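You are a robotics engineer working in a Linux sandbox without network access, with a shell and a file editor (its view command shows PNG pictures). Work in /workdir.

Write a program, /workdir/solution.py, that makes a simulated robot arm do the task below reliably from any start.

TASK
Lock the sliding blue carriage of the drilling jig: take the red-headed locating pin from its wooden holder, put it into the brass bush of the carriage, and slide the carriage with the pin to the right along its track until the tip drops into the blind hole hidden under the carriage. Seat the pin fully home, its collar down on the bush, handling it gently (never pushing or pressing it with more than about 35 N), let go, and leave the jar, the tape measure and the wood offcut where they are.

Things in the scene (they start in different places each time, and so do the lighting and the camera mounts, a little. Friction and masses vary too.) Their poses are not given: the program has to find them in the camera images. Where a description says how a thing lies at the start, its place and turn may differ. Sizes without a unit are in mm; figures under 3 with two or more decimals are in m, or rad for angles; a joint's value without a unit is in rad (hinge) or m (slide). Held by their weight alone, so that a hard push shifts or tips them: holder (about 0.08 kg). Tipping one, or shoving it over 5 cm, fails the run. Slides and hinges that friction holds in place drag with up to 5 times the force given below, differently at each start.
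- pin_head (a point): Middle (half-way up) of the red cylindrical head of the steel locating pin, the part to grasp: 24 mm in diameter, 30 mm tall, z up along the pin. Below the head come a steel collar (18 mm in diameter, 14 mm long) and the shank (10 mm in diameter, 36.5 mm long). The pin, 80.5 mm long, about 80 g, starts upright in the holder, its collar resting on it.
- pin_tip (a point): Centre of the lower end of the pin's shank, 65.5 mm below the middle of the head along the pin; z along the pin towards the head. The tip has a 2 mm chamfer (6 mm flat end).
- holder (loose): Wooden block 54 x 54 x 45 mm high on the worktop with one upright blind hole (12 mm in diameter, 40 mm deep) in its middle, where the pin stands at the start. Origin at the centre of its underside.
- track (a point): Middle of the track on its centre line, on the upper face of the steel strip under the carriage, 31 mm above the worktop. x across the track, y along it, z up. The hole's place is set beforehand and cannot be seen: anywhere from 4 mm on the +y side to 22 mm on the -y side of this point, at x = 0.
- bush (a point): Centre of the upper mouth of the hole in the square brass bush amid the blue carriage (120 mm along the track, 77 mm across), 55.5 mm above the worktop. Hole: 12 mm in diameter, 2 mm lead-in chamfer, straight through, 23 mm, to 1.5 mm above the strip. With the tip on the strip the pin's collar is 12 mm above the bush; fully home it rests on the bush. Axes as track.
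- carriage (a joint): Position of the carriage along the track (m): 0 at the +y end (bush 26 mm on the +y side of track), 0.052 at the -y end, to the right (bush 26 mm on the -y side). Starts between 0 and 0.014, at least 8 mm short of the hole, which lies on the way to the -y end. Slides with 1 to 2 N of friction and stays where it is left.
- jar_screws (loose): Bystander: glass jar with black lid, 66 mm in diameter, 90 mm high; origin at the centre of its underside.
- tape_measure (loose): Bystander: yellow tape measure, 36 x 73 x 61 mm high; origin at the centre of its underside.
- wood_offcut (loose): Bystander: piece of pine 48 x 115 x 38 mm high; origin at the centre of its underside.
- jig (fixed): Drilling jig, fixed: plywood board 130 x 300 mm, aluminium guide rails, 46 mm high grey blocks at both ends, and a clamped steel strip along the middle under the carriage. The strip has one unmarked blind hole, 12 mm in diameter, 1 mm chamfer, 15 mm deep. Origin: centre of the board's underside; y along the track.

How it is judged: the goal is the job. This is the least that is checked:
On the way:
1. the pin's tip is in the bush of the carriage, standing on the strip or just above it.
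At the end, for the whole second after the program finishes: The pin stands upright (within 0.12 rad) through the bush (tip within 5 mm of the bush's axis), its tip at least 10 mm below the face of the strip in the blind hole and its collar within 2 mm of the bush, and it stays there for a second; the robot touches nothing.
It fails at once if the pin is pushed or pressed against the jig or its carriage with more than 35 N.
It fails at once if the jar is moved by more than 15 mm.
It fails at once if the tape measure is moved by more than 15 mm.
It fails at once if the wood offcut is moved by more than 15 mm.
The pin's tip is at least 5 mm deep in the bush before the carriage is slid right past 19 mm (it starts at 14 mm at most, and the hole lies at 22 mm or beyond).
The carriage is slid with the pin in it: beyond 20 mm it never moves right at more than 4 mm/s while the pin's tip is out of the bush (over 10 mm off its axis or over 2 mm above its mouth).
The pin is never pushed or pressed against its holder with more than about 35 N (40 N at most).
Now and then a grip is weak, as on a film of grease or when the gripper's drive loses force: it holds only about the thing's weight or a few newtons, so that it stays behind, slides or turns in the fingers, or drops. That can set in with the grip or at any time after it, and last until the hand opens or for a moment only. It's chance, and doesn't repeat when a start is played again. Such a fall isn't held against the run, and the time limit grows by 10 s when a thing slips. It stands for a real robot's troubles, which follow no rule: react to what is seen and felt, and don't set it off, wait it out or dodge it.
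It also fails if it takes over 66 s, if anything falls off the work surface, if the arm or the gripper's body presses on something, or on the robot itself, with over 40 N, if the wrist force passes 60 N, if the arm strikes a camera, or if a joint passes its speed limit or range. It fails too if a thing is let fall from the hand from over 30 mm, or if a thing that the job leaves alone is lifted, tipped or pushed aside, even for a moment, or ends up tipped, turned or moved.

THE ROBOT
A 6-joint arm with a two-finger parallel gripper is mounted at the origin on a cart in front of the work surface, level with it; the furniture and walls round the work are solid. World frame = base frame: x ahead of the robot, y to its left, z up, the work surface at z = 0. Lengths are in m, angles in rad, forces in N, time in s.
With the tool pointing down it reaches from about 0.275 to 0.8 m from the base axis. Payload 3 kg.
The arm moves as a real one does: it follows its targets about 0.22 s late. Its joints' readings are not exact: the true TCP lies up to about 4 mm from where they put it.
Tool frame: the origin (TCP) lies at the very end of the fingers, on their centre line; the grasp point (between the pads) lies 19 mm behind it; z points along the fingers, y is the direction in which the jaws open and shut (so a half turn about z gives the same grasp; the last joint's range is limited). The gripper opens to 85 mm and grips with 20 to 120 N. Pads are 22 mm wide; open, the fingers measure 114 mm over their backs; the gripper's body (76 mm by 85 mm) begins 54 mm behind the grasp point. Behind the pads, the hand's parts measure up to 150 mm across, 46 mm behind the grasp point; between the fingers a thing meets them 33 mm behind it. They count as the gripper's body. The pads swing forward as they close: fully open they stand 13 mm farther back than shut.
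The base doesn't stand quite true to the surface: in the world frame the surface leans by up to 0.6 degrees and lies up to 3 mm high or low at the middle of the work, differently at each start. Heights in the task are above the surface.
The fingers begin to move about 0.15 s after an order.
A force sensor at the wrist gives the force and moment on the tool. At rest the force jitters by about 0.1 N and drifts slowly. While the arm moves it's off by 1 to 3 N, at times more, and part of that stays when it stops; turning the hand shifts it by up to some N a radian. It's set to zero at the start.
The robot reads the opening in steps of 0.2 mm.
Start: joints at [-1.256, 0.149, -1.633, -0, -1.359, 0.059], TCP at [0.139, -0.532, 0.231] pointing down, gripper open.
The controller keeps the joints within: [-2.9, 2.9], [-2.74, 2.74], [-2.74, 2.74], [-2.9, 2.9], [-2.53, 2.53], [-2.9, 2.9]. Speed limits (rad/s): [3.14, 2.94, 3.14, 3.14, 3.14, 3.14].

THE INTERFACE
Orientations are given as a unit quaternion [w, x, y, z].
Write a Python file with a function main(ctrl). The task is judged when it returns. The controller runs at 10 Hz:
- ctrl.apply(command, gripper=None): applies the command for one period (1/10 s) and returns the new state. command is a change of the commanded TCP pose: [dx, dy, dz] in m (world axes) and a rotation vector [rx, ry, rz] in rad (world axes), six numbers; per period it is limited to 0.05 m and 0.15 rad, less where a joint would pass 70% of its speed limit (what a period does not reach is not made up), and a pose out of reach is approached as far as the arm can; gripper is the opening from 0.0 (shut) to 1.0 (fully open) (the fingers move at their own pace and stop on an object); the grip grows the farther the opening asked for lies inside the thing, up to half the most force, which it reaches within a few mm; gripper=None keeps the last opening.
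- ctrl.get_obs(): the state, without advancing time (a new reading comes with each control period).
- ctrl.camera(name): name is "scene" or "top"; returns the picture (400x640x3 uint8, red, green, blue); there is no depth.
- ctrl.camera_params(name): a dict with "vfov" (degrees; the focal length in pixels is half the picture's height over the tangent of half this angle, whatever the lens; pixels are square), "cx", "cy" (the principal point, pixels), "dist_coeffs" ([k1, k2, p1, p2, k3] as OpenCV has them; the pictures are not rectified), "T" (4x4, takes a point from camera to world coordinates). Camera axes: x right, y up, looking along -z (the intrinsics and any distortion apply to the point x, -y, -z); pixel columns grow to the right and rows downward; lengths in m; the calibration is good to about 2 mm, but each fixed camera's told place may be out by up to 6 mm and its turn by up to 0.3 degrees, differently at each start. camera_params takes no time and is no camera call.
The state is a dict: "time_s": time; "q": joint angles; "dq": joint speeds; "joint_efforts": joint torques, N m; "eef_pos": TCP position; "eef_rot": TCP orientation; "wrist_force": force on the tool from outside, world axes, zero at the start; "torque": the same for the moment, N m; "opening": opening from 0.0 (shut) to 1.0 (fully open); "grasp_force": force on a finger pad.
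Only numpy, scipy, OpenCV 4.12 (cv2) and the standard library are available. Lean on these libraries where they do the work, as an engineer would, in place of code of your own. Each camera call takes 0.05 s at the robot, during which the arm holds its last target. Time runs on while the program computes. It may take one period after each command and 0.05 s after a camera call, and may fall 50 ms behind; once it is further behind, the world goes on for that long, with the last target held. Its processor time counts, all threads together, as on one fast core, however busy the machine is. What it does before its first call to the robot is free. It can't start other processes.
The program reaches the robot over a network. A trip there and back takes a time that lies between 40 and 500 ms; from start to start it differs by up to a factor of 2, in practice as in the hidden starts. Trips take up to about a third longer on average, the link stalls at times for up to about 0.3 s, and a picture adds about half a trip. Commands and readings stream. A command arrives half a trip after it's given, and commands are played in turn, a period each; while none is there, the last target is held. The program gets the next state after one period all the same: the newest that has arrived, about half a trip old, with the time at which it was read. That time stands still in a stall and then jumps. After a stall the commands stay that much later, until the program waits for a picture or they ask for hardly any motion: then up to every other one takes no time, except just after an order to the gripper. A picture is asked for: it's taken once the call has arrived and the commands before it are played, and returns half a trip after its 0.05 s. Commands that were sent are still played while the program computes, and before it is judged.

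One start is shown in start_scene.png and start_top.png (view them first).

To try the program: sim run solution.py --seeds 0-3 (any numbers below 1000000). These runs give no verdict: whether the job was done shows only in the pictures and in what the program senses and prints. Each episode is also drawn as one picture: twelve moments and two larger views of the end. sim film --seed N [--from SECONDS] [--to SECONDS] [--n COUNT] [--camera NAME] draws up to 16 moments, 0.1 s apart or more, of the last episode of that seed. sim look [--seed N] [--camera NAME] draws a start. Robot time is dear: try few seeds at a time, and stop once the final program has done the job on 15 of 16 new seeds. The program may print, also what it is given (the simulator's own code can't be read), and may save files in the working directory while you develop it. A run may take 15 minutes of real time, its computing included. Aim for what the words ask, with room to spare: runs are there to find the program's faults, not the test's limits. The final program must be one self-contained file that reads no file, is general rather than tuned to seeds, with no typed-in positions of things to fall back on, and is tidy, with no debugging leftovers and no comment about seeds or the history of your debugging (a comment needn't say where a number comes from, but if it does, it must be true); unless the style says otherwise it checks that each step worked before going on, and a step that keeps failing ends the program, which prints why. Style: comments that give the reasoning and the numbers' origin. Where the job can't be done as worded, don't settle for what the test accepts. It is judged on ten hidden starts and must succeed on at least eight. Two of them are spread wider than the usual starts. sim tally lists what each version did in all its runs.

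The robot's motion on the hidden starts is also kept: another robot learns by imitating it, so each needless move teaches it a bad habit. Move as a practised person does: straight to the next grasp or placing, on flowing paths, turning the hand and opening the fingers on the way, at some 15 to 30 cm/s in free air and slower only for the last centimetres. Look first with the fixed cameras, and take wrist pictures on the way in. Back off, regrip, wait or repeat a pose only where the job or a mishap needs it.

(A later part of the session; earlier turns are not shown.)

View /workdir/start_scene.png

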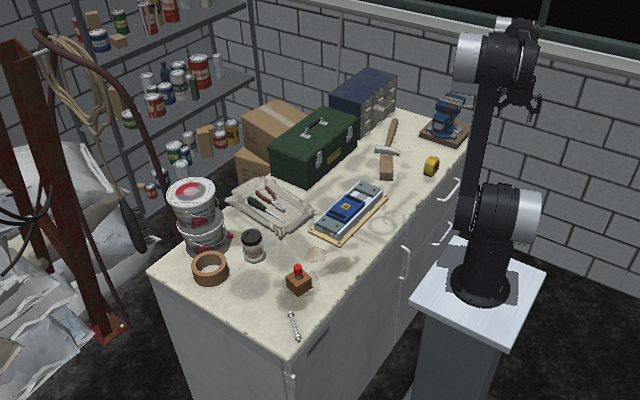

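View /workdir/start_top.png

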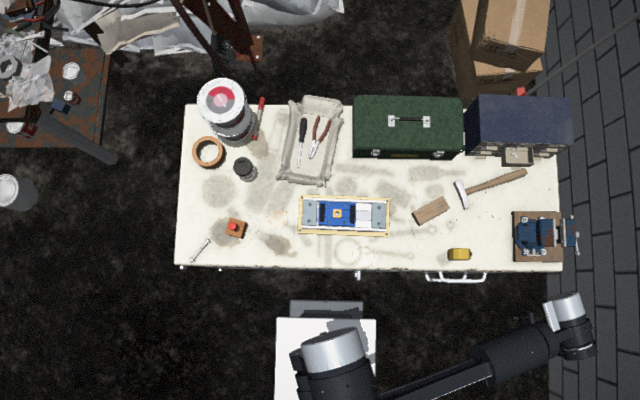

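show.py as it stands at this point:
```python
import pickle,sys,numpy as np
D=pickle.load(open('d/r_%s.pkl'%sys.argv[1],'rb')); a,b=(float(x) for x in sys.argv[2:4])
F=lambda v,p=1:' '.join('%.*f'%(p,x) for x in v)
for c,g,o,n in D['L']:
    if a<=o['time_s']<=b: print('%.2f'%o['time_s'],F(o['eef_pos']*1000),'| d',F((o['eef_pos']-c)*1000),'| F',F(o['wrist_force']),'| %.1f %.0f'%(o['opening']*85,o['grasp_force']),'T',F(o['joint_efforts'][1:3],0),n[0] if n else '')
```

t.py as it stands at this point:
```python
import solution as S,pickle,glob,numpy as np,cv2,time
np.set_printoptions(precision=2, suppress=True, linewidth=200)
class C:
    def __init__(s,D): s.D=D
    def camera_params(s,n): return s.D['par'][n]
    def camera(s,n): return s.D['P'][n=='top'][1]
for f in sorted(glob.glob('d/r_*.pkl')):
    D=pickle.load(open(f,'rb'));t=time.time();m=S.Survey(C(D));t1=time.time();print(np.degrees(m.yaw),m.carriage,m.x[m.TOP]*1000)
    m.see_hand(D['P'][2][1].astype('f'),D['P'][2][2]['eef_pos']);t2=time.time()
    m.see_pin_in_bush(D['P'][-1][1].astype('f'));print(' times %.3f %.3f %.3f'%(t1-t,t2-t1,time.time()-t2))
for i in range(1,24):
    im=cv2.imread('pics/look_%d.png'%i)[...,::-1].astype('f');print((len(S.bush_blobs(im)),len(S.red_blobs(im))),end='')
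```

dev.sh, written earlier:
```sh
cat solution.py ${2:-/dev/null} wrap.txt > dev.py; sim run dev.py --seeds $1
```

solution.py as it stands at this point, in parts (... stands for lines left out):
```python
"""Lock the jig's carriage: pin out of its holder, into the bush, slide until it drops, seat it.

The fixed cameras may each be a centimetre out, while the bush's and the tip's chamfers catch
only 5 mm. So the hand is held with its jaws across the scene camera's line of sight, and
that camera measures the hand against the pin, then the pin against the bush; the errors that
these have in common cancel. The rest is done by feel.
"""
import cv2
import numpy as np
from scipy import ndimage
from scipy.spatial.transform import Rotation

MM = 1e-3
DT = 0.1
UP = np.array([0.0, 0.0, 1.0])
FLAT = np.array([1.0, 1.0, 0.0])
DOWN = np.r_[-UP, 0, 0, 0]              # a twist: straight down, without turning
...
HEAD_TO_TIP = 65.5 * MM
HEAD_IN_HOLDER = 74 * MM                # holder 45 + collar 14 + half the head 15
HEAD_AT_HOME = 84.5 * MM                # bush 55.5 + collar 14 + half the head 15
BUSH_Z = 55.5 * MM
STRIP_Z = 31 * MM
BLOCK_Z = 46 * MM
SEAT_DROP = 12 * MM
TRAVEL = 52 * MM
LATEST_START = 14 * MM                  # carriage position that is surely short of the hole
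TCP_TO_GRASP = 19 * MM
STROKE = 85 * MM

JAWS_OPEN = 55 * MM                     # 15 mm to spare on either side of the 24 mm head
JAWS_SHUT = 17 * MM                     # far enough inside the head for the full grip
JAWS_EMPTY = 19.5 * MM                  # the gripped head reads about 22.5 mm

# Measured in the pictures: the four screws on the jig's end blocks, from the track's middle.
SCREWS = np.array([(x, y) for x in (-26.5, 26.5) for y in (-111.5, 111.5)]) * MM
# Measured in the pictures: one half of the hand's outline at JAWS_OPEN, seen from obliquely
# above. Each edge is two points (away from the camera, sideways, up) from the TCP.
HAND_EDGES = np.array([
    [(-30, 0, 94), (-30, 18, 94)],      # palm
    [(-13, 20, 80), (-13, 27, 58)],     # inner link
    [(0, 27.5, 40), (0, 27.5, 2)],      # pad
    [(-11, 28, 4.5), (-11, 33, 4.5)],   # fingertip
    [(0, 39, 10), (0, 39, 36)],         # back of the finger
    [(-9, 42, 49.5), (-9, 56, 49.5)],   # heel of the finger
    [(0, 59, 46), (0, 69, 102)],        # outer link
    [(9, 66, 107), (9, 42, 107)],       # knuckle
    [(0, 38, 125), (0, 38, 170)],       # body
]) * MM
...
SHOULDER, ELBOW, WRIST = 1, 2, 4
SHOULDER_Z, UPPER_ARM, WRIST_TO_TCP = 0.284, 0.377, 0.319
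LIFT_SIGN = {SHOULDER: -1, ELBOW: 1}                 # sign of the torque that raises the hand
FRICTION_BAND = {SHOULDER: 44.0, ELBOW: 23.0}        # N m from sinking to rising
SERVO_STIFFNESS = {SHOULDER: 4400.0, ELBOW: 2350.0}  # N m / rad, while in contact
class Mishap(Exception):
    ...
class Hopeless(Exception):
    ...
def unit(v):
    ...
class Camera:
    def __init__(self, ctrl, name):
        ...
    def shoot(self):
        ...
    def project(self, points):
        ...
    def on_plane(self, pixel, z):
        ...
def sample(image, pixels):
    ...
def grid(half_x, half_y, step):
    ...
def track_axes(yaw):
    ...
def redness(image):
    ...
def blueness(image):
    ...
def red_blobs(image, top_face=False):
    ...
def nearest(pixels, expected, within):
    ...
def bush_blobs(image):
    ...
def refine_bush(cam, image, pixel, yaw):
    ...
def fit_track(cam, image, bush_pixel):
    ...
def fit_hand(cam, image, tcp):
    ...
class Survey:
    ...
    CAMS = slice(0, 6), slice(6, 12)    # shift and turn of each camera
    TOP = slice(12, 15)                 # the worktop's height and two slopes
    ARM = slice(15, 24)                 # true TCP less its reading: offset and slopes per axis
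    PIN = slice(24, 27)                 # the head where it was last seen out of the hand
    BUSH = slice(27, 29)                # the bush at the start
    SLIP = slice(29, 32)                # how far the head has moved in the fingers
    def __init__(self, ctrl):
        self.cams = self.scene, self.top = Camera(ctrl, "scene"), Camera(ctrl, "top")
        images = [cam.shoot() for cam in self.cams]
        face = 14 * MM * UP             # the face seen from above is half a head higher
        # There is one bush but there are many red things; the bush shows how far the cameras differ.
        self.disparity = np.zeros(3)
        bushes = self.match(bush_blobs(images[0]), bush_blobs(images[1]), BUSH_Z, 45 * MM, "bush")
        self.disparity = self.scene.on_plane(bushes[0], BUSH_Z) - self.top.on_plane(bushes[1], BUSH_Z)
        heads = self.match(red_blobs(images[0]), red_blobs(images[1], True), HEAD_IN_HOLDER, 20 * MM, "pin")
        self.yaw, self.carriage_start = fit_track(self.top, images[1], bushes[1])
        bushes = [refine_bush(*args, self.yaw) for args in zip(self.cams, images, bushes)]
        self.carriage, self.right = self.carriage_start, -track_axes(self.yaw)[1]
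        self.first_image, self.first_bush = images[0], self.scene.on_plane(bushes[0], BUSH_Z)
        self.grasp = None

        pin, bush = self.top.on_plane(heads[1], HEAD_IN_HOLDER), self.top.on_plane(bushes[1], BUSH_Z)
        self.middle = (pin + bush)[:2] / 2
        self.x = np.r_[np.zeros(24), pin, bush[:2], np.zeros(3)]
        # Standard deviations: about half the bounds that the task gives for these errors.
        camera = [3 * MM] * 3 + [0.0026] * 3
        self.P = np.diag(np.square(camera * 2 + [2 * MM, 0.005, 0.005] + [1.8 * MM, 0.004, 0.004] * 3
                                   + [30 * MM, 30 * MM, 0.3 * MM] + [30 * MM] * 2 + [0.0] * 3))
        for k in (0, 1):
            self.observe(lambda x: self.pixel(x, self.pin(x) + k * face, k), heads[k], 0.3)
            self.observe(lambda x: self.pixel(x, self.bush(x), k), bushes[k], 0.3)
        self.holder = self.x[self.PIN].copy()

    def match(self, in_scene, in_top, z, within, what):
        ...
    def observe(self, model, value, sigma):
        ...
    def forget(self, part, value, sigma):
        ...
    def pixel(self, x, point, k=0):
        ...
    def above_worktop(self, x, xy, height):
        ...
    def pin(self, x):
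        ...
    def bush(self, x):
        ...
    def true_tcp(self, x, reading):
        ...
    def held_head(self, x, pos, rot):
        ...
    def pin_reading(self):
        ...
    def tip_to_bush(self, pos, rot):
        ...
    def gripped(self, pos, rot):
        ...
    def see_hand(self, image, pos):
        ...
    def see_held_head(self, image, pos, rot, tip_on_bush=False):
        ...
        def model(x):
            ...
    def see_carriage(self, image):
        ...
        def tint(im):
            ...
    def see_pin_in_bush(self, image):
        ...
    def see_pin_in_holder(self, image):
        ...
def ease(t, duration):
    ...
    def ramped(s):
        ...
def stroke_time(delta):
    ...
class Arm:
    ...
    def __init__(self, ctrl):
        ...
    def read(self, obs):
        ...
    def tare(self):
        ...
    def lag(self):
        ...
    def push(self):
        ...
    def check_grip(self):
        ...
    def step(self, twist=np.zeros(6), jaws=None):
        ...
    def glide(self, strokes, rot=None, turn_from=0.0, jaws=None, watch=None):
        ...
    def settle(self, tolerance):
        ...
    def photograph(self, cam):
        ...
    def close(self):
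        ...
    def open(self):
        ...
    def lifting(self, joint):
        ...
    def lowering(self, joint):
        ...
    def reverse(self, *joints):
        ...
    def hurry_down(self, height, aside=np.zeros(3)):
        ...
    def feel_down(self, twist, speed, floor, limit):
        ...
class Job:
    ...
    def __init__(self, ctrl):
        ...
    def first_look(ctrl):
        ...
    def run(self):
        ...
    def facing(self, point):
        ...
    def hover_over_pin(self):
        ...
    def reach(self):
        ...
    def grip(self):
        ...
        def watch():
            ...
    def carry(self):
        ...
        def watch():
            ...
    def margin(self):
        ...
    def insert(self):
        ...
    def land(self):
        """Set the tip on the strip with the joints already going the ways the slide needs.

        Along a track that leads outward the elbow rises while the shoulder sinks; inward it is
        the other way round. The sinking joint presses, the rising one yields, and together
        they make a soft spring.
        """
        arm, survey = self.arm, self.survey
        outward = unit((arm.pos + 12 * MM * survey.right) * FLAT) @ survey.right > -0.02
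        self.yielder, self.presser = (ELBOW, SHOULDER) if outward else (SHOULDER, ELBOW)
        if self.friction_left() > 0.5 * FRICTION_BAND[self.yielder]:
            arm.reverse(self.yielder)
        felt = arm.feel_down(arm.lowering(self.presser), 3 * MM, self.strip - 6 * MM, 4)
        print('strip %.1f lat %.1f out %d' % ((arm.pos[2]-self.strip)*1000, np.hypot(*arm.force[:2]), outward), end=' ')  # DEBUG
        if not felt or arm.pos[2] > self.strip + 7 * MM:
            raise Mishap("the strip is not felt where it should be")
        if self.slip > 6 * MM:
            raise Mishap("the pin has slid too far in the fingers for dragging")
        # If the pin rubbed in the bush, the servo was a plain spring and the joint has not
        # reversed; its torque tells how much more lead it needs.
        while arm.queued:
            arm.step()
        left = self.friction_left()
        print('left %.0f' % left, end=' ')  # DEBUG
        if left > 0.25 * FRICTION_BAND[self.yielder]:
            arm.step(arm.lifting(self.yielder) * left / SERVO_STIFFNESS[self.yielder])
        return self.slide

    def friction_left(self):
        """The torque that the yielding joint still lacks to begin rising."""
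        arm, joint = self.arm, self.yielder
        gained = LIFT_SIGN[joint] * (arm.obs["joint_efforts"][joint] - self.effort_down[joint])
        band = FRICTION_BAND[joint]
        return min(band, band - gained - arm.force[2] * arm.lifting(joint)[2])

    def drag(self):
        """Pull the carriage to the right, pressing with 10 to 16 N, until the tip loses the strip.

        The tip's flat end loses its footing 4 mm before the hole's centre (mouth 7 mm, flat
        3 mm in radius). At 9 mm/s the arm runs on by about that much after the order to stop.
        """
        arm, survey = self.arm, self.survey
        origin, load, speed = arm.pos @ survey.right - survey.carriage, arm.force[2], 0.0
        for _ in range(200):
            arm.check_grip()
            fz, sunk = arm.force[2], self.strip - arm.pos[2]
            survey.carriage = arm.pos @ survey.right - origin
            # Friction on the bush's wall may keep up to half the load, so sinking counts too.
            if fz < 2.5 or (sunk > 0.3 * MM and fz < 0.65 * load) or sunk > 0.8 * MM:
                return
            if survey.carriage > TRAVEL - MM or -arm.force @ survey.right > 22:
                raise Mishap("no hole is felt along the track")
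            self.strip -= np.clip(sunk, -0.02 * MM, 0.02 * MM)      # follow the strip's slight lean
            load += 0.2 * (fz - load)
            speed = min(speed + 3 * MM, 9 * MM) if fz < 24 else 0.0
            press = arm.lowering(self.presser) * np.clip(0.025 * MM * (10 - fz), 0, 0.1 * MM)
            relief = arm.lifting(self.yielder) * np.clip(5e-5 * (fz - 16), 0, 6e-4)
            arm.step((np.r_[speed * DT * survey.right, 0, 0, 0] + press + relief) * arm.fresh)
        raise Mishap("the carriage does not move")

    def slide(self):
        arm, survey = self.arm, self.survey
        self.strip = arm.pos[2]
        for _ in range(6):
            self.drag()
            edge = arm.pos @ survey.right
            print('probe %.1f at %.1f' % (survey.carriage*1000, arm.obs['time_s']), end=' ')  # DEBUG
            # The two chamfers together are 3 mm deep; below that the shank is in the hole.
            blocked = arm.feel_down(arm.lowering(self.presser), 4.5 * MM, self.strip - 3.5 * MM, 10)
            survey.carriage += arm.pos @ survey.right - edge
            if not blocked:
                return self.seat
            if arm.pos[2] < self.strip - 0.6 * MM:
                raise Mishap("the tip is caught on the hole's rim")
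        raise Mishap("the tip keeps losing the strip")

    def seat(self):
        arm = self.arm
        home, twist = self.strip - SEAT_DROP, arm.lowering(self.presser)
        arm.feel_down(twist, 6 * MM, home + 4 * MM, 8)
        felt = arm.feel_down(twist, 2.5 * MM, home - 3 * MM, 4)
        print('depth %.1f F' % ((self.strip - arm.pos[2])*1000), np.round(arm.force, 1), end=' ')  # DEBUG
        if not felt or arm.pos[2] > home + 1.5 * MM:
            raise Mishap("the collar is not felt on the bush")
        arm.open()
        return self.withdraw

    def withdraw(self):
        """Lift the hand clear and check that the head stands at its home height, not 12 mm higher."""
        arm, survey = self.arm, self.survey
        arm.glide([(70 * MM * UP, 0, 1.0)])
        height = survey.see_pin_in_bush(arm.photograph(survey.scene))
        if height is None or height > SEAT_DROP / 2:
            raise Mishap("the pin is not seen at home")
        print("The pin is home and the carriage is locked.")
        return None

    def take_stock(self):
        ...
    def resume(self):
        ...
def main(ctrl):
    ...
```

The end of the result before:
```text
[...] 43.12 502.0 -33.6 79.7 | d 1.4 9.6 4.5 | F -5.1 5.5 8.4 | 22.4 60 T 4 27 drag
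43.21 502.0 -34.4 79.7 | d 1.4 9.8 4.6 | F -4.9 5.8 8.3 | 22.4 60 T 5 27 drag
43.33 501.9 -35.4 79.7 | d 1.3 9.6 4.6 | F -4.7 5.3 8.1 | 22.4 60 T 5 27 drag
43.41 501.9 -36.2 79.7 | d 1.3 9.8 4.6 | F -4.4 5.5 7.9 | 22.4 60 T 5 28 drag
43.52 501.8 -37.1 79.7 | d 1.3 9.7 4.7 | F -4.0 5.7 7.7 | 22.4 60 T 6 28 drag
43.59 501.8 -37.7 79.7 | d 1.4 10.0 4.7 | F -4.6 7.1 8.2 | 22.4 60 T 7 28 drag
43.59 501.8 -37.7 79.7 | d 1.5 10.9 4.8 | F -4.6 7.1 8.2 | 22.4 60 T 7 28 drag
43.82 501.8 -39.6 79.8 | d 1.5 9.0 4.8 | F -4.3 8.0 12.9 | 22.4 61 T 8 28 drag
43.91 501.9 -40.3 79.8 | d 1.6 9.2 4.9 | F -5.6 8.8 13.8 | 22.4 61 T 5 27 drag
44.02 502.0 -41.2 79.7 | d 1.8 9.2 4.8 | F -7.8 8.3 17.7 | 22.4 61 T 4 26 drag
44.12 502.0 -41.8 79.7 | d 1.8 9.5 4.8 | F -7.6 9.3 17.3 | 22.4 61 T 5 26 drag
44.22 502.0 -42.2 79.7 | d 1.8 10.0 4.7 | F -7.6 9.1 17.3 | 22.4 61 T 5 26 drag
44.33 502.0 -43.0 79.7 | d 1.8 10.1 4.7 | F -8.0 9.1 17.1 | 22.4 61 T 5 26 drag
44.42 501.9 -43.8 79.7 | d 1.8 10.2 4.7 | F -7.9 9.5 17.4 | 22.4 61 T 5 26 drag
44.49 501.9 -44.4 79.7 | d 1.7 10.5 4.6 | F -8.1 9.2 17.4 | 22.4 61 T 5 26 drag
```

```bash
cd /workdir; cat > ent.py <<'E'
import pickle,glob,numpy as np,os,sys
np.set_printoptions(precision=1,suppress=True,linewidth=200)
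for f in sorted(glob.glob('d/r_*.pkl'),key=os.path.getmtime)[-int(sys.argv[1]):]:
    D=pickle.load(open(f,'rb'));L=D['L'];c=np.array(D['par']['scene']['T'])[:3,3]
    I=[r[2] for r in L if 'insert' in r[3]];La=[r[2] for r in L if 'land' in r[3]]
    if not La: continue
    b=np.mean([o['wrist_force'] for o in I[:3]],0);p=I[-1]['eef_pos'];u=(p-c)*[1,1,0];u/=np.linalg.norm(u);l=np.cross(u,[0,0,1])
    t0=La[0]['time_s'];La=[o for o in La if o['time_s']<t0+4];strip=La[-1]['eef_pos'][2]
    F=np.array([o['wrist_force']-b for o in I]);z=np.array([o['eef_pos'][2] for o in I])-strip-.0245
    m=(z<.002)&(z>-.006);k=np.where(m&(F[:,2]>1.2))[0]
    g=La[2]['wrist_force']-b
    print(f[4:9],p[:2].round(2)*100,'Fu %.1f Fl %.1f'%(g@u,g@l),'mouth peak %.1f'%F[m,2].max(),'first depth',(-z[k[:1]]*1000))
E
python3 ent.py 12; python3 show.py ee73c 15.5 18.2;python3 show.py ee73c 7.3 10.5
```

```text
a1022 [43. -3.] Fu 0.4 Fl 0.1 mouth peak 0.1 first depth []
282db [46. -4.] Fu 0.3 Fl 0.0 mouth peak 0.3 first depth []
79caa [52. -3.] Fu 3.1 Fl 0.1 mouth peak 3.5 first depth [1.6]
f120c [51. -2.] Fu 5.6 Fl 0.7 mouth peak 5.0 first depth [1.6]
a56e2 [49. -5.] Fu 0.2 Fl -0.0 mouth peak 0.2 first depth []
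ee73c [54.  1.] Fu 6.8 Fl -0.6 mouth peak 8.5 first depth [0.8]
93ecd [44.  9.] Fu 0.0 Fl 0.0 mouth peak 0.4 first depth []
1928b [46.  7.] Fu 0.4 Fl 0.0 mouth peak 0.2 first depth []
0c706 [54. -3.] Fu 2.0 Fl -0.5 mouth peak 1.1 first depth []
8123b [ 42. -10.] Fu 0.1 Fl -0.1 mouth peak 0.2 first depth []
75086 [50. -1.] Fu 0.2 Fl -0.1 mouth peak 0.2 first depth []
15.59 539.4 12.3 103.1 | d 0.0 -0.3 2.2 | F 0.3 -0.0 -0.7 | 22.4 59 T -4 8 feel_down
15.68 539.4 12.3 102.7 | d 0.0 -0.3 2.2 | F 0.2 -0.2 -0.5 | 22.4 59 T -4 8 feel_down
15.78 539.4 12.3 102.3 | d 0.1 -0.3 2.3 | F 0.3 -0.1 -0.2 | 22.4 59 T -4 8 feel_down
15.89 539.5 12.3 101.9 | d 0.1 -0.3 2.3 | F 0.3 -0.5 0.7 | 22.4 59 T -3 7 feel_down
15.98 539.5 12.3 101.5 | d 0.2 -0.3 2.4 | F 0.1 -0.5 1.7 | 22.4 59 T -3 7 feel_down
16.09 539.7 12.3 101.2 | d 0.3 -0.3 2.6 | F 0.1 -0.8 3.3 | 22.4 59 T -2 6 feel_down
16.18 539.7 12.3 100.9 | d 0.4 -0.3 2.5 | F -0.0 -1.0 5.0 | 22.4 59 T -1 5 feel_down
16.28 539.9 12.3 100.7 | d 0.5 -0.3 2.3 | F -0.4 -1.5 7.8 | 22.4 60 T 0 4 feel_down
16.38 540.0 12.3 100.4 | d 0.6 -0.3 2.2 | F 0.1 -1.9 6.0 | 22.4 60 T 0 4 feel_down
16.48 540.1 12.3 99.6 | d 0.7 -0.3 1.6 | F 2.4 -3.0 1.8 | 22.4 59 T -3 6 feel_down
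16.58 540.0 12.2 99.2 | d 0.7 -0.3 1.6 | F 3.6 -3.7 2.4 | 22.4 59 T -2 5 feel_down
16.68 540.0 12.2 99.1 | d 0.7 -0.4 2.0 | F 3.7 -3.6 2.9 | 22.4 59 T -2 4 feel_down
16.78 540.0 12.2 99.0 | d 0.7 -0.4 2.4 | F 3.9 -3.5 3.5 | 22.4 59 T -1 3 feel_down
16.88 539.9 12.2 98.9 | d 0.6 -0.4 2.7 | F 4.2 -3.5 3.5 | 22.4 59 T -1 3 feel_down
16.98 540.1 12.2 98.6 | d 0.7 -0.4 2.9 | F 2.8 -4.5 3.4 | 22.4 59 T -1 2 feel_down
17.08 539.9 12.2 97.9 | d 0.6 -0.4 2.6 | F 4.1 -4.2 4.0 | 22.4 59 T -1 4 feel_down
17.17 539.9 12.2 97.6 | d 0.6 -0.4 3.7 | F 3.8 -4.4 4.2 | 22.4 59 T -1 4 hurry_down
17.27 539.9 12.2 97.1 | d 0.6 -0.4 6.3 | F 3.9 -5.0 4.4 | 22.4 59 T -1 4 hurry_down
17.37 540.0 12.2 96.7 | d 0.6 -0.4 10.4 | F 3.9 -4.7 4.4 | 22.4 59 T -0 3 hurry_down
17.49 540.0 12.2 95.5 | d 0.7 -0.4 12.4 | F 4.4 -4.7 4.1 | 22.4 59 T 1 3 hurry_down
17.57 540.0 12.2 94.0 | d 0.7 -0.4 12.4 | F 3.9 -4.4 4.5 | 22.4 59 T 2 3 hurry_down
17.67 540.1 12.2 91.0 | d 0.7 -0.4 10.1 | F 4.8 -4.7 4.0 | 22.4 59 T 1 3 hurry_down
17.78 540.1 12.2 87.2 | d 0.8 -0.4 6.6 | F 5.0 -4.8 4.5 | 22.4 59 T -2 4 hurry_down
17.87 540.1 12.2 85.0 | d -0.5 -0.4 1.1 | F 4.8 -4.9 4.5 | 22.4 59 T -2 3 feel_down
17.98 540.2 12.2 83.3 | d -0.5 -0.4 -0.4 | F 4.9 -4.9 4.4 | 22.4 59 T -2 3 feel_down
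18.07 540.2 12.3 82.4 | d -0.5 -0.4 -0.9 | F 4.6 -5.1 4.4 | 22.4 59 T -5 3 feel_down
18.19 540.2 12.2 82.2 | d 0.7 -0.4 2.1 | F 4.4 -5.0 4.4 | 22.4 59 T -19 3 feel_down
7.38 533.8 419.5 55.0 | d -0.3 0.4 0.9 | F 0.5 -0.1 -0.0 | 31.9 0 T -15 8 close
7.49 533.9 419.5 55.0 | d -0.2 0.4 0.9 | F 0.2 0.1 7.9 | 22.4 59 T -15 7 close
7.58 533.9 419.5 55.1 | d -4.3 -2.8 -7.1 | F 0.3 0.1 8.5 | 22.4 59 T -14 7 carry
7.68 533.8 419.5 55.0 | d -4.3 -2.8 -9.3 | F 1.2 0.5 4.0 | 22.4 59 T -14 7 carry
7.78 533.8 419.4 54.9 | d -4.4 -2.8 -14.5 | F 0.4 -0.1 -0.5 | 23.8 3 T -22 11 carry
7.88 533.8 419.4 54.9 | d -1.0 -0.2 -8.2 | F 0.5 0.0 -0.2 | 23.8 2 T -42 20 open
7.97 533.8 419.4 54.9 | d -1.0 -0.2 -8.1 | F 0.5 0.1 -0.3 | 23.8 2 T -67 30 open
8.08 534.8 420.3 57.5 | d -0.0 0.6 -5.5 | F 0.1 -0.7 -0.8 | 23.8 1 T -65 31 open
8.18 535.1 420.5 61.2 | d 0.3 0.9 -1.8 | F 0.5 -0.5 0.1 | 32.1 0 T -59 29 open
8.28 534.8 420.3 62.4 | d -0.0 0.6 -0.7 | F 0.5 0.3 0.3 | 46.9 0 T -61 30 take_stock
8.38 534.5 420.1 62.7 | d -0.3 0.4 -0.3 | F 0.3 0.1 -0.1 | 55.0 0 T -62 30 take_stock
8.85 534.4 419.6 63.3 | d -0.6 -0.3 0.9 | F 0.3 0.1 -0.2 | 55.0 0 T -62 33 grip
8.96 535.1 419.3 63.7 | d -0.1 -1.3 4.3 | F 0.8 -0.0 0.2 | 55.0 0 T -62 30 grip
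9.05 535.4 419.4 63.9 | d 0.2 -1.3 8.2 | F 0.1 0.0 0.1 | 55.0 0 T -59 30 grip
9.17 535.6 419.5 64.1 | d 0.4 -1.2 10.0 | F 0.2 -0.1 0.3 | 55.0 0 T -41 31 grip
9.27 535.9 419.7 64.5 | d 0.6 -1.0 10.3 | F 0.5 -0.1 0.1 | 55.0 0 T -14 30 grip
9.37 535.7 419.6 63.4 | d 0.5 -1.1 9.2 | F 0.4 -0.1 0.5 | 55.0 0 T -8 29 settle
9.45 535.9 419.8 60.4 | d 0.7 -0.9 6.3 | F 0.6 0.1 0.2 | 55.0 0 T -15 29 settle
9.54 535.9 419.8 57.7 | d 0.7 -0.9 3.6 | F 0.3 -0.1 0.6 | 55.0 0 T -17 29 close
9.66 535.9 419.7 56.0 | d 0.6 -1.0 1.8 | F 0.7 -0.3 0.2 | 55.0 0 T -16 28 close
9.76 535.9 419.8 55.5 | d 0.7 -0.9 1.3 | F 0.4 -0.2 0.0 | 55.0 0 T -16 28 close
9.86 535.9 419.8 55.2 | d 0.7 -0.9 1.1 | F 0.5 -0.3 0.1 | 44.3 0 T -15 27 close
9.96 536.0 419.8 55.1 | d 0.8 -0.9 1.0 | F 0.5 -0.3 0.0 | 29.3 0 T -15 27 close
10.05 536.0 419.9 55.2 | d 0.8 -0.8 1.1 | F -0.2 -0.2 8.1 | 22.4 59 T -15 26 close
10.16 536.0 419.9 55.2 | d -3.3 -4.0 -7.0 | F 0.1 -0.1 8.6 | 22.4 59 T -15 26 carry
10.26 536.0 419.9 55.2 | d -3.2 -4.0 -9.1 | F -0.0 -0.2 8.6 | 22.4 59 T -15 26 carry
10.34 536.1 419.9 55.2 | d -3.2 -4.0 -14.2 | F -0.3 -0.7 7.4 | 22.4 59 T -22 29 carry
10.43 536.4 420.2 55.5 | d 0.4 -1.0 -16.1 | F 0.0 -0.2 -1.2 | 22.4 59 T -38 32 carry
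```

```bash
cd /workdir; cat > t.py <<'E'
import solution as S,pickle,glob,numpy as np,cv2,io,contextlib
np.set_printoptions(precision=1, suppress=True, linewidth=200)
class C:
    def __init__(s,D): s.D=D
    def camera_params(s,n): return s.D['par'][n]
    def camera(s,n): return s.D['P'][n=='top'][1]
acc=[0,0];R=[]
for f in sorted(glob.glob('d/r_*.pkl')):
    D=pickle.load(open(f,'rb'))
    with contextlib.redirect_stdout(io.StringIO()): m=S.Survey(C(D))
    row=[];ax=S.track_axes(m.yaw)
    for k,cam in enumerate(m.cams):
        im=D['P'][k][1].astype('f');b=cam.on_plane(S.refine_bush(cam,im,S.bush_blobs(im)[0],m.yaw),S.BUSH_Z)
        g=np.log(im.mean(-1)+20);dots=cv2.GaussianBlur(g,(0,0),2.)-cv2.GaussianBlur(g,(0,0),.8);pos=[]
        for s in S.SCREWS:
            G=S.grid(.005,.005,.00025)+s+[0,m.carriage-.026];v=S.sample(dots,cam.project(b+G@ax+[0,0,-.0095]));w=np.clip(v-.5*v.max(),0,9)
            pos.append((G*w[...,None]).sum((0,1))/w.sum())
        pos=np.array(pos)*1000;d=pos[1]+pos[3]-pos[0]-pos[2];row+=[*(pos.mean(0)-[0,m.carriage*1000-26]),np.linalg.norm(d)/2,-np.degrees(d[0]/d[1])]
        acc[k]=acc[k]+cv2.remap(im,cam.project(b+S.grid(.045,.07,.0002)[::-1,::-1]@ax).astype('f'),None,cv2.INTER_CUBIC)
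    print(f[4:9],np.array(row));R.append(row)
print(np.mean(R,0))
o=np.hstack([a/len(R) for a in acc])[...,::-1].clip(0,255).astype('u1').copy()
for x in(350,1051):cv2.drawMarker(o,(x,225),(0,0,255),0,300,1)
cv2.imwrite('z.png',o)
E
python3 t.py
```

View /workdir/z.png

```text
0c706 [  1.2  -2.1 222.3   0.2   1.1  -0.8 223.5   0.3]
1928b [  1.   -1.2 225.1   0.3   0.4   0.3 223.3  -0.1]
282db [  1.2  -1.3 223.1  -0.1   0.3   0.7 222.7  -0.2]
75086 [  1.3  -1.5 223.6   0.    0.5   0.3 224.2  -0. ]
78c86 [  1.7  -1.7 220.4  -0.1   0.8  -1.  222.9   0.1]
79caa [  1.6  -0.1 221.1  -0.4   0.4   1.2 223.2  -0.2]
8123b [  1.8  -1.3 222.7   0.6   0.1   0.5 222.8   0.2]
93ecd [  0.7  -0.9 222.2  -0.1  -0.    0.8 223.   -0.1]
a1022 [  nan   nan   nan   nan   0.   -0.6 222.9   0.3]
a56e2 [  1.3  -1.1 221.3  -0.3   0.4  -0.5 222.7   0.1]
ee73c [  1.5  -1.4 223.3   0.1   0.    0.2 222.3  -0.3]
f120c [  1.4  -0.1 222.3   0.4   0.8   0.8 222.3   0.2]
[  nan   nan   nan   nan   0.4   0.2 223.    0. ]
/workdir/t.py:17: RuntimeWarning: invalid value encountered in divide
  pos.append((G*w[...,None]).sum((0,1))/w.sum())
```

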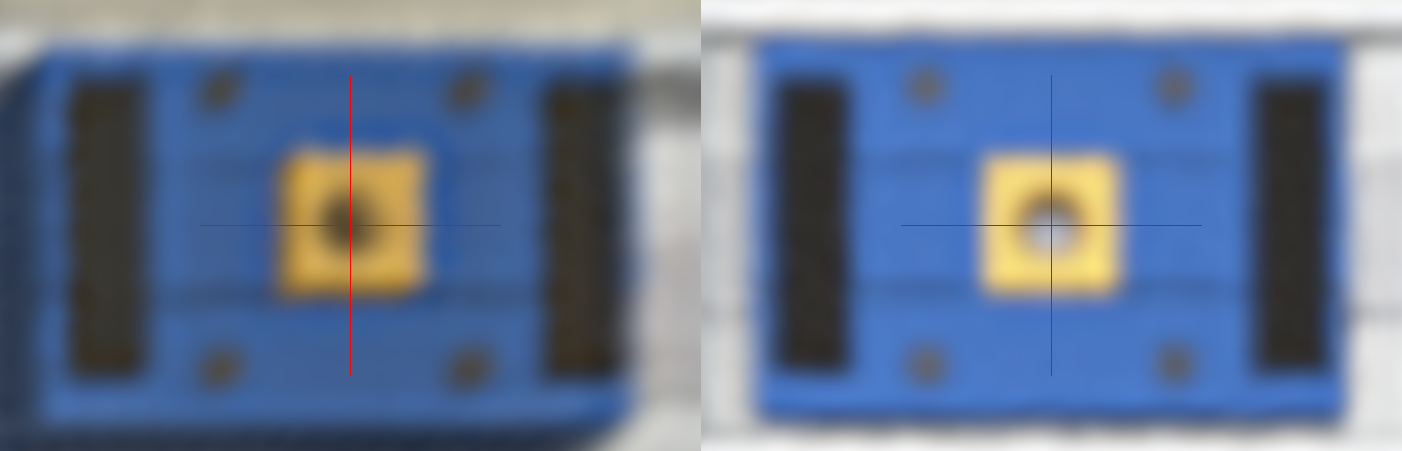

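```bash
cd /workdir; python3 - <<'E'
s=open('solution.py').read()
def rep(a,b):
    global s
    assert s.count(a)==1,a
    s=s.replace(a,b)
def cut(a,b,new):
    global s
    i=s.index(a);j=s.index(b,i);s=s[:i]+new+s[j:]
rep("# Measured in the pictures: the four screws","# Measured in the pictures: the bush stands nearly 3 mm proud, so its outline is centred this\n# far below its mouth.\nBUSH_OUTLINE_DROP = 1.4 * MM\n# Measured in the pictures: the four screws")
rep("self.pixel(x, self.bush(x), k), bushes[k]","self.pixel(x, self.bush(x) - BUSH_OUTLINE_DROP * UP, k), bushes[k]")
cut("    def drag(self):","    def seat(self):",'''    def drag(self):
        """Pull the carriage to the right, pressing with 12 to 17 N, until the tip loses the strip.

        The tip's flat end loses its footing 4 mm before the hole's centre (mouth 7 mm, flat
        3 mm in radius). At 9 mm/s the arm runs on by about that much after the order to stop.
        Returns the pull that the carriage took.
        """
        arm, survey = self.arm, self.survey
        origin, speed, loads = arm.pos @ survey.right - survey.carriage, 0.0, deque(maxlen=7)
        for _ in range(200):
            arm.check_grip()
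            fz, pull, sunk = arm.force[2], -arm.force @ survey.right, self.strip - arm.pos[2]
            survey.carriage = arm.pos @ survey.right - origin
            loads.append(min(fz, 14))   # capped, so that the landing's peak dying away is no signal
            share = fz / max(*loads, 1)
            # Friction on the bush's wall may keep up to half the load, and the joints' friction
            # may keep the hand from sinking; so a third of the load gone is signal enough.
            if fz < 2.5 or sunk > 0.8 * MM or (share < 0.68 and survey.carriage > LATEST_START + 2 * MM):
                early = np.clip((share - 0.45) / 0.23, 0, 1)    # the load fades over the last mm
                arm.step(np.r_[early * speed * DT * survey.right, 0, 0, 0])
                return pull
            if survey.carriage > TRAVEL - MM or pull > 22:
                raise Mishap("no hole is felt along the track")
            self.strip -= np.clip(sunk, -0.02 * MM, 0.02 * MM)      # follow the strip's slight lean
            speed = min(speed + 3 * MM, 9 * MM) if fz < 24 else 0.0
            # Where the track runs square to the arm, the little radial motion that would
            # reverse the joints is left to the pin's play in the bush.
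            out = unit(arm.pos * FLAT) * (1 if self.yielder == ELBOW else -1)
            heading = survey.right - np.clip(survey.right @ out, -0.05, 0) * out
            press = arm.lowering(self.presser) * np.clip(0.02 * MM * (12 - fz), 0, 0.08 * MM)
            relief = arm.lifting(self.yielder) * np.clip(5e-5 * (fz - 17), 0, 6e-4)
            arm.step((np.r_[speed * DT * heading, 0, 0, 0] + press + relief) * arm.fresh)
        raise Mishap("the carriage does not move")

    def slide(self):
        """Drag until the tip loses the strip, then feel whether that was the hole."""
        arm, survey = self.arm, self.survey
        self.strip = arm.pos[2]
        origin = arm.pos @ survey.right - survey.carriage
        pull = self.drag()
        for _ in range(6):
            print('probe %.1f at %.1f' % (survey.carriage*1000, arm.obs['time_s']), end=' ')  # DEBUG
            # The two chamfers together are 3 mm deep; below that the shank is in the hole.
            blocked = arm.feel_down(arm.lowering(self.presser), 4.5 * MM, self.strip - 3.5 * MM, 10)
            survey.carriage = arm.pos @ survey.right - origin
            if not blocked:
                return self.seat
            if arm.pos[2] > self.strip - 0.6 * MM:
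                pull = self.drag()
            elif -arm.force @ survey.right < pull:      # the near rim helps the pull along
                arm.glide([(1.5 * MM * survey.right, 0, 0.4)])
                arm.step()
                arm.step()
            else:
                raise Mishap("the tip is caught on the hole's far rim")
        raise Mishap("the tip does not find its way into the hole")

''')
rep('import cv2\n','from collections import deque\n\nimport cv2\n')
rep("@ survey.right > -0.02","@ survey.right > 0")
open('solution.py','w').write(s)
E
sh dev.sh 6,12-18 | grep -v drawn | sed 's/i \[[^]]*\] //g'; python3 ent.py 8
```

```text
seed 6: ran (25.53 s, 0.11 s of it while the program computed)
  peaks (forces smoothed over 0.04 s; joint_speed as a share of its limit): {'wrist_N': 23.22, 'joint_speed': 0.24}
  printed:
    bush [8.] pin [ 4. 68.] [reach 0.5] [grip 5.3] [carry 7.0] [insert 10.2] delta [ -1.2   0.1 -30.6] [land 14.0] strip -0.0 lat 0.9 out 0 left 16 [slide 16.1] probe 31.5 at 19.1 [seat 20.3] depth 11.7 F [-2.9  8.   9.8] [withdraw 22.5] carriage 35.6 34.5 0.96
    in bush 1.1
    The pin is home and the carriage is locked.
    LOG 75086
seed 12: ran (41.59 s, 0.21 s of it while the program computed)
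  peaks (forces smoothed over 0.04 s; joint_speed as a share of its limit): {'wrist_N': 36.97, 'joint_speed': 0.24}
  printed:
    bush [9.] pin [  3. 113.] [reach 0.5] [grip 5.5] [carry 7.1] The head is not seen in the hand; going by where it was gripped.
    [insert 10.3] delta [ -0.9  -0.6 -30.2] [land 13.9] strip 0.2 lat 0.9 out 0 left 17 [slide 15.6] probe 22.9 at 18.7 [seat 19.5] depth 11.6 F [0.5 5.5 7.8] [withdraw 21.7] carriage 26.4 24.0 0.98
    in bush 13.0
    Recovering: the pin is not seen at home.
    [take_stock 23.2] carriage 24.0 24.0 0.98
    in bush 13.1
    [grip 23.7] [resume 25.4] [land 28.3] strip 4.0 lat 22.7 out 0 left 16 [slide 32.5] probe 16.9 at 34.4 probe 30.2 at 37.4 Recovering: no hole is felt along the track.
    [take_stock 37.6] carriage 32.1 27.5 0.98
    in bush -5.8
    [withdraw 38.6] carriage 27.5 27.5 0.98
    in bush -7.3
    The pin is home and the carriage is locked.
    LOG 4cc36
seed 13: ran (25.6 s, 0.12 s of it while the program computed)
  peaks (forces smoothed over 0.04 s; joint_speed as a share of its limit): {'wrist_N': 25.3, 'joint_speed': 0.26}
  printed:
    bush [8.] pin [ 5. 68.] [reach 0.5] [grip 5.3] [carry 7.0] [insert 10.3] delta [ -0.3   0.3 -30.8] [land 14.0] strip -1.0 lat 1.1 out 0 left 16 [slide 16.3] probe 20.7 at 18.3 [seat 20.1] depth 11.7 F [-3.  13.7 12.3] [withdraw 22.5] carriage 26.3 24.0 0.98
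    in bush 1.3
    The pin is home and the carriage is locked.
    LOG 8438c
seed 14: ran (33.22 s, 0.24 s of it while the program computed)
  peaks (forces smoothed over 0.04 s; joint_speed as a share of its limit): {'wrist_N': 18.92, 'joint_speed': 0.24}
  printed:
    bush [4.] pin [ 4. 44.] [reach 0.6] [grip 5.8] [carry 7.5] Recovering: the grip has gone weak.
    [take_stock 7.9] carriage 9.4 9.5 1.00
    [grip 8.8] [carry 10.3] Recovering: the grip has gone weak.
    [take_stock 10.7] carriage 9.5 9.5 1.00
    [grip 11.7] [carry 13.1] [insert 16.7] delta [ -0.6  -1.7 -29. ] [land 20.3] strip -0.6 lat 1.7 out 1 left 1 [slide 22.3] probe 45.4 at 26.9 [seat 27.8] depth 11.6 F [-4.4  1.7  7.4] [withdraw 30.1] carriage 48.9 47.5 0.94
    in bush 1.2
    The pin is home and the carriage is locked.
    LOG 55db6
seed 15: ran (25.9 s, 0.05 s of it while the program computed)
  peaks (forces smoothed over 0.04 s; joint_speed as a share of its limit): {'wrist_N': 28.23, 'joint_speed': 0.25}
  printed:
    bush [10.] pin [  8. 114.] [reach 0.4] [grip 4.7] [carry 6.3] [insert 9.8] delta [ -0.1  -0.3 -29.1] [land 13.5] strip -2.2 lat 3.3 out 0 left 24 [slide 16.1] probe 26.2 at 18.6 [seat 20.7] depth 11.9 F [-4.5 15.3 14.4] [withdraw 23.1] carriage 32.2 29.0 0.97
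    in bush -0.0
    The pin is home and the carriage is locked.
    LOG 85a76
seed 16: ran (26.63 s, 0.15 s of it while the program computed)
  peaks (forces smoothed over 0.04 s; joint_speed as a share of its limit): {'wrist_N': 22.68, 'joint_speed': 0.23}
  printed:
    bush [14.] pin [ 5. 65.] [reach 0.5] [grip 5.3] [carry 7.0] [insert 10.1] delta [ -1.1  -1.3 -29.3] [land 13.7] strip 0.2 lat 1.8 out 0 left 19 [slide 15.5] probe 35.6 at 20.0 [seat 21.3] depth 11.7 F [-7.2  4.8 11.6] [withdraw 23.6] carriage 39.6 38.0 0.97
    in bush 1.2
    The pin is home and the carriage is locked.
    LOG eafb0
seed 17: ran (24.09 s, 0.06 s of it while the program computed)
  peaks (forces smoothed over 0.04 s; joint_speed as a share of its limit): {'wrist_N': 17.18, 'joint_speed': 0.24}
  printed:
    bush [12.] pin [  4. 229.] [reach 0.5] [grip 5.0] [carry 6.7] [insert 9.9] delta [ -0.6   0.1 -30.4] [land 13.6] strip -1.5 lat 1.2 out 1 left 0 [slide 15.9] probe 24.2 at 17.9 [seat 18.9] depth 11.8 F [-0.4  6.3  8.1] [withdraw 21.1] carriage 28.3 26.0 0.97
    in bush 1.6
    The pin is home and the carriage is locked.
    LOG 1083b
seed 18: ran (27.27 s, 0.17 s of it while the program computed)
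  peaks (forces smoothed over 0.04 s; joint_speed as a share of its limit): {'wrist_N': 24.75, 'joint_speed': 0.25}
  printed:
    bush [7.] pin [ 6. 41.] [reach 0.4] [grip 5.5] [carry 7.2] [insert 10.6] delta [ -0.9  -1.7 -28.9] [land 14.2] strip -2.3 lat 5.9 out 0 left 25 [slide 16.8] probe 44.5 at 21.1 [seat 22.0] depth 11.7 F [3.2 3.4 7.7] [withdraw 24.2] carriage 48.3 45.0 0.97
    in bush -0.3
    The pin is home and the carriage is locked.
    LOG 4837c
8 run
8438c [53.  6.] Fu 0.4 Fl 0.1 mouth peak 0.2 first depth []
75086 [50. -1.] Fu 0.2 Fl -0.2 mouth peak 0.2 first depth []
55db6 [45.  7.] Fu 0.0 Fl -0.2 mouth peak 0.1 first depth []
4cc36 [48.  4.] Fu 0.4 Fl 0.3 mouth peak 0.3 first depth []
eafb0 [43. 12.] Fu 0.0 Fl 0.1 mouth peak 0.4 first depth []
85a76 [47. -2.] Fu 1.7 Fl 1.2 mouth peak 1.2 first depth [4.3]
1083b [53. -4.] Fu 0.2 Fl -0.1 mouth peak 0.4 first depth []
4837c [43.  1.] Fu 4.9 Fl 1.4 mouth peak 2.7 first depth [2.]
```

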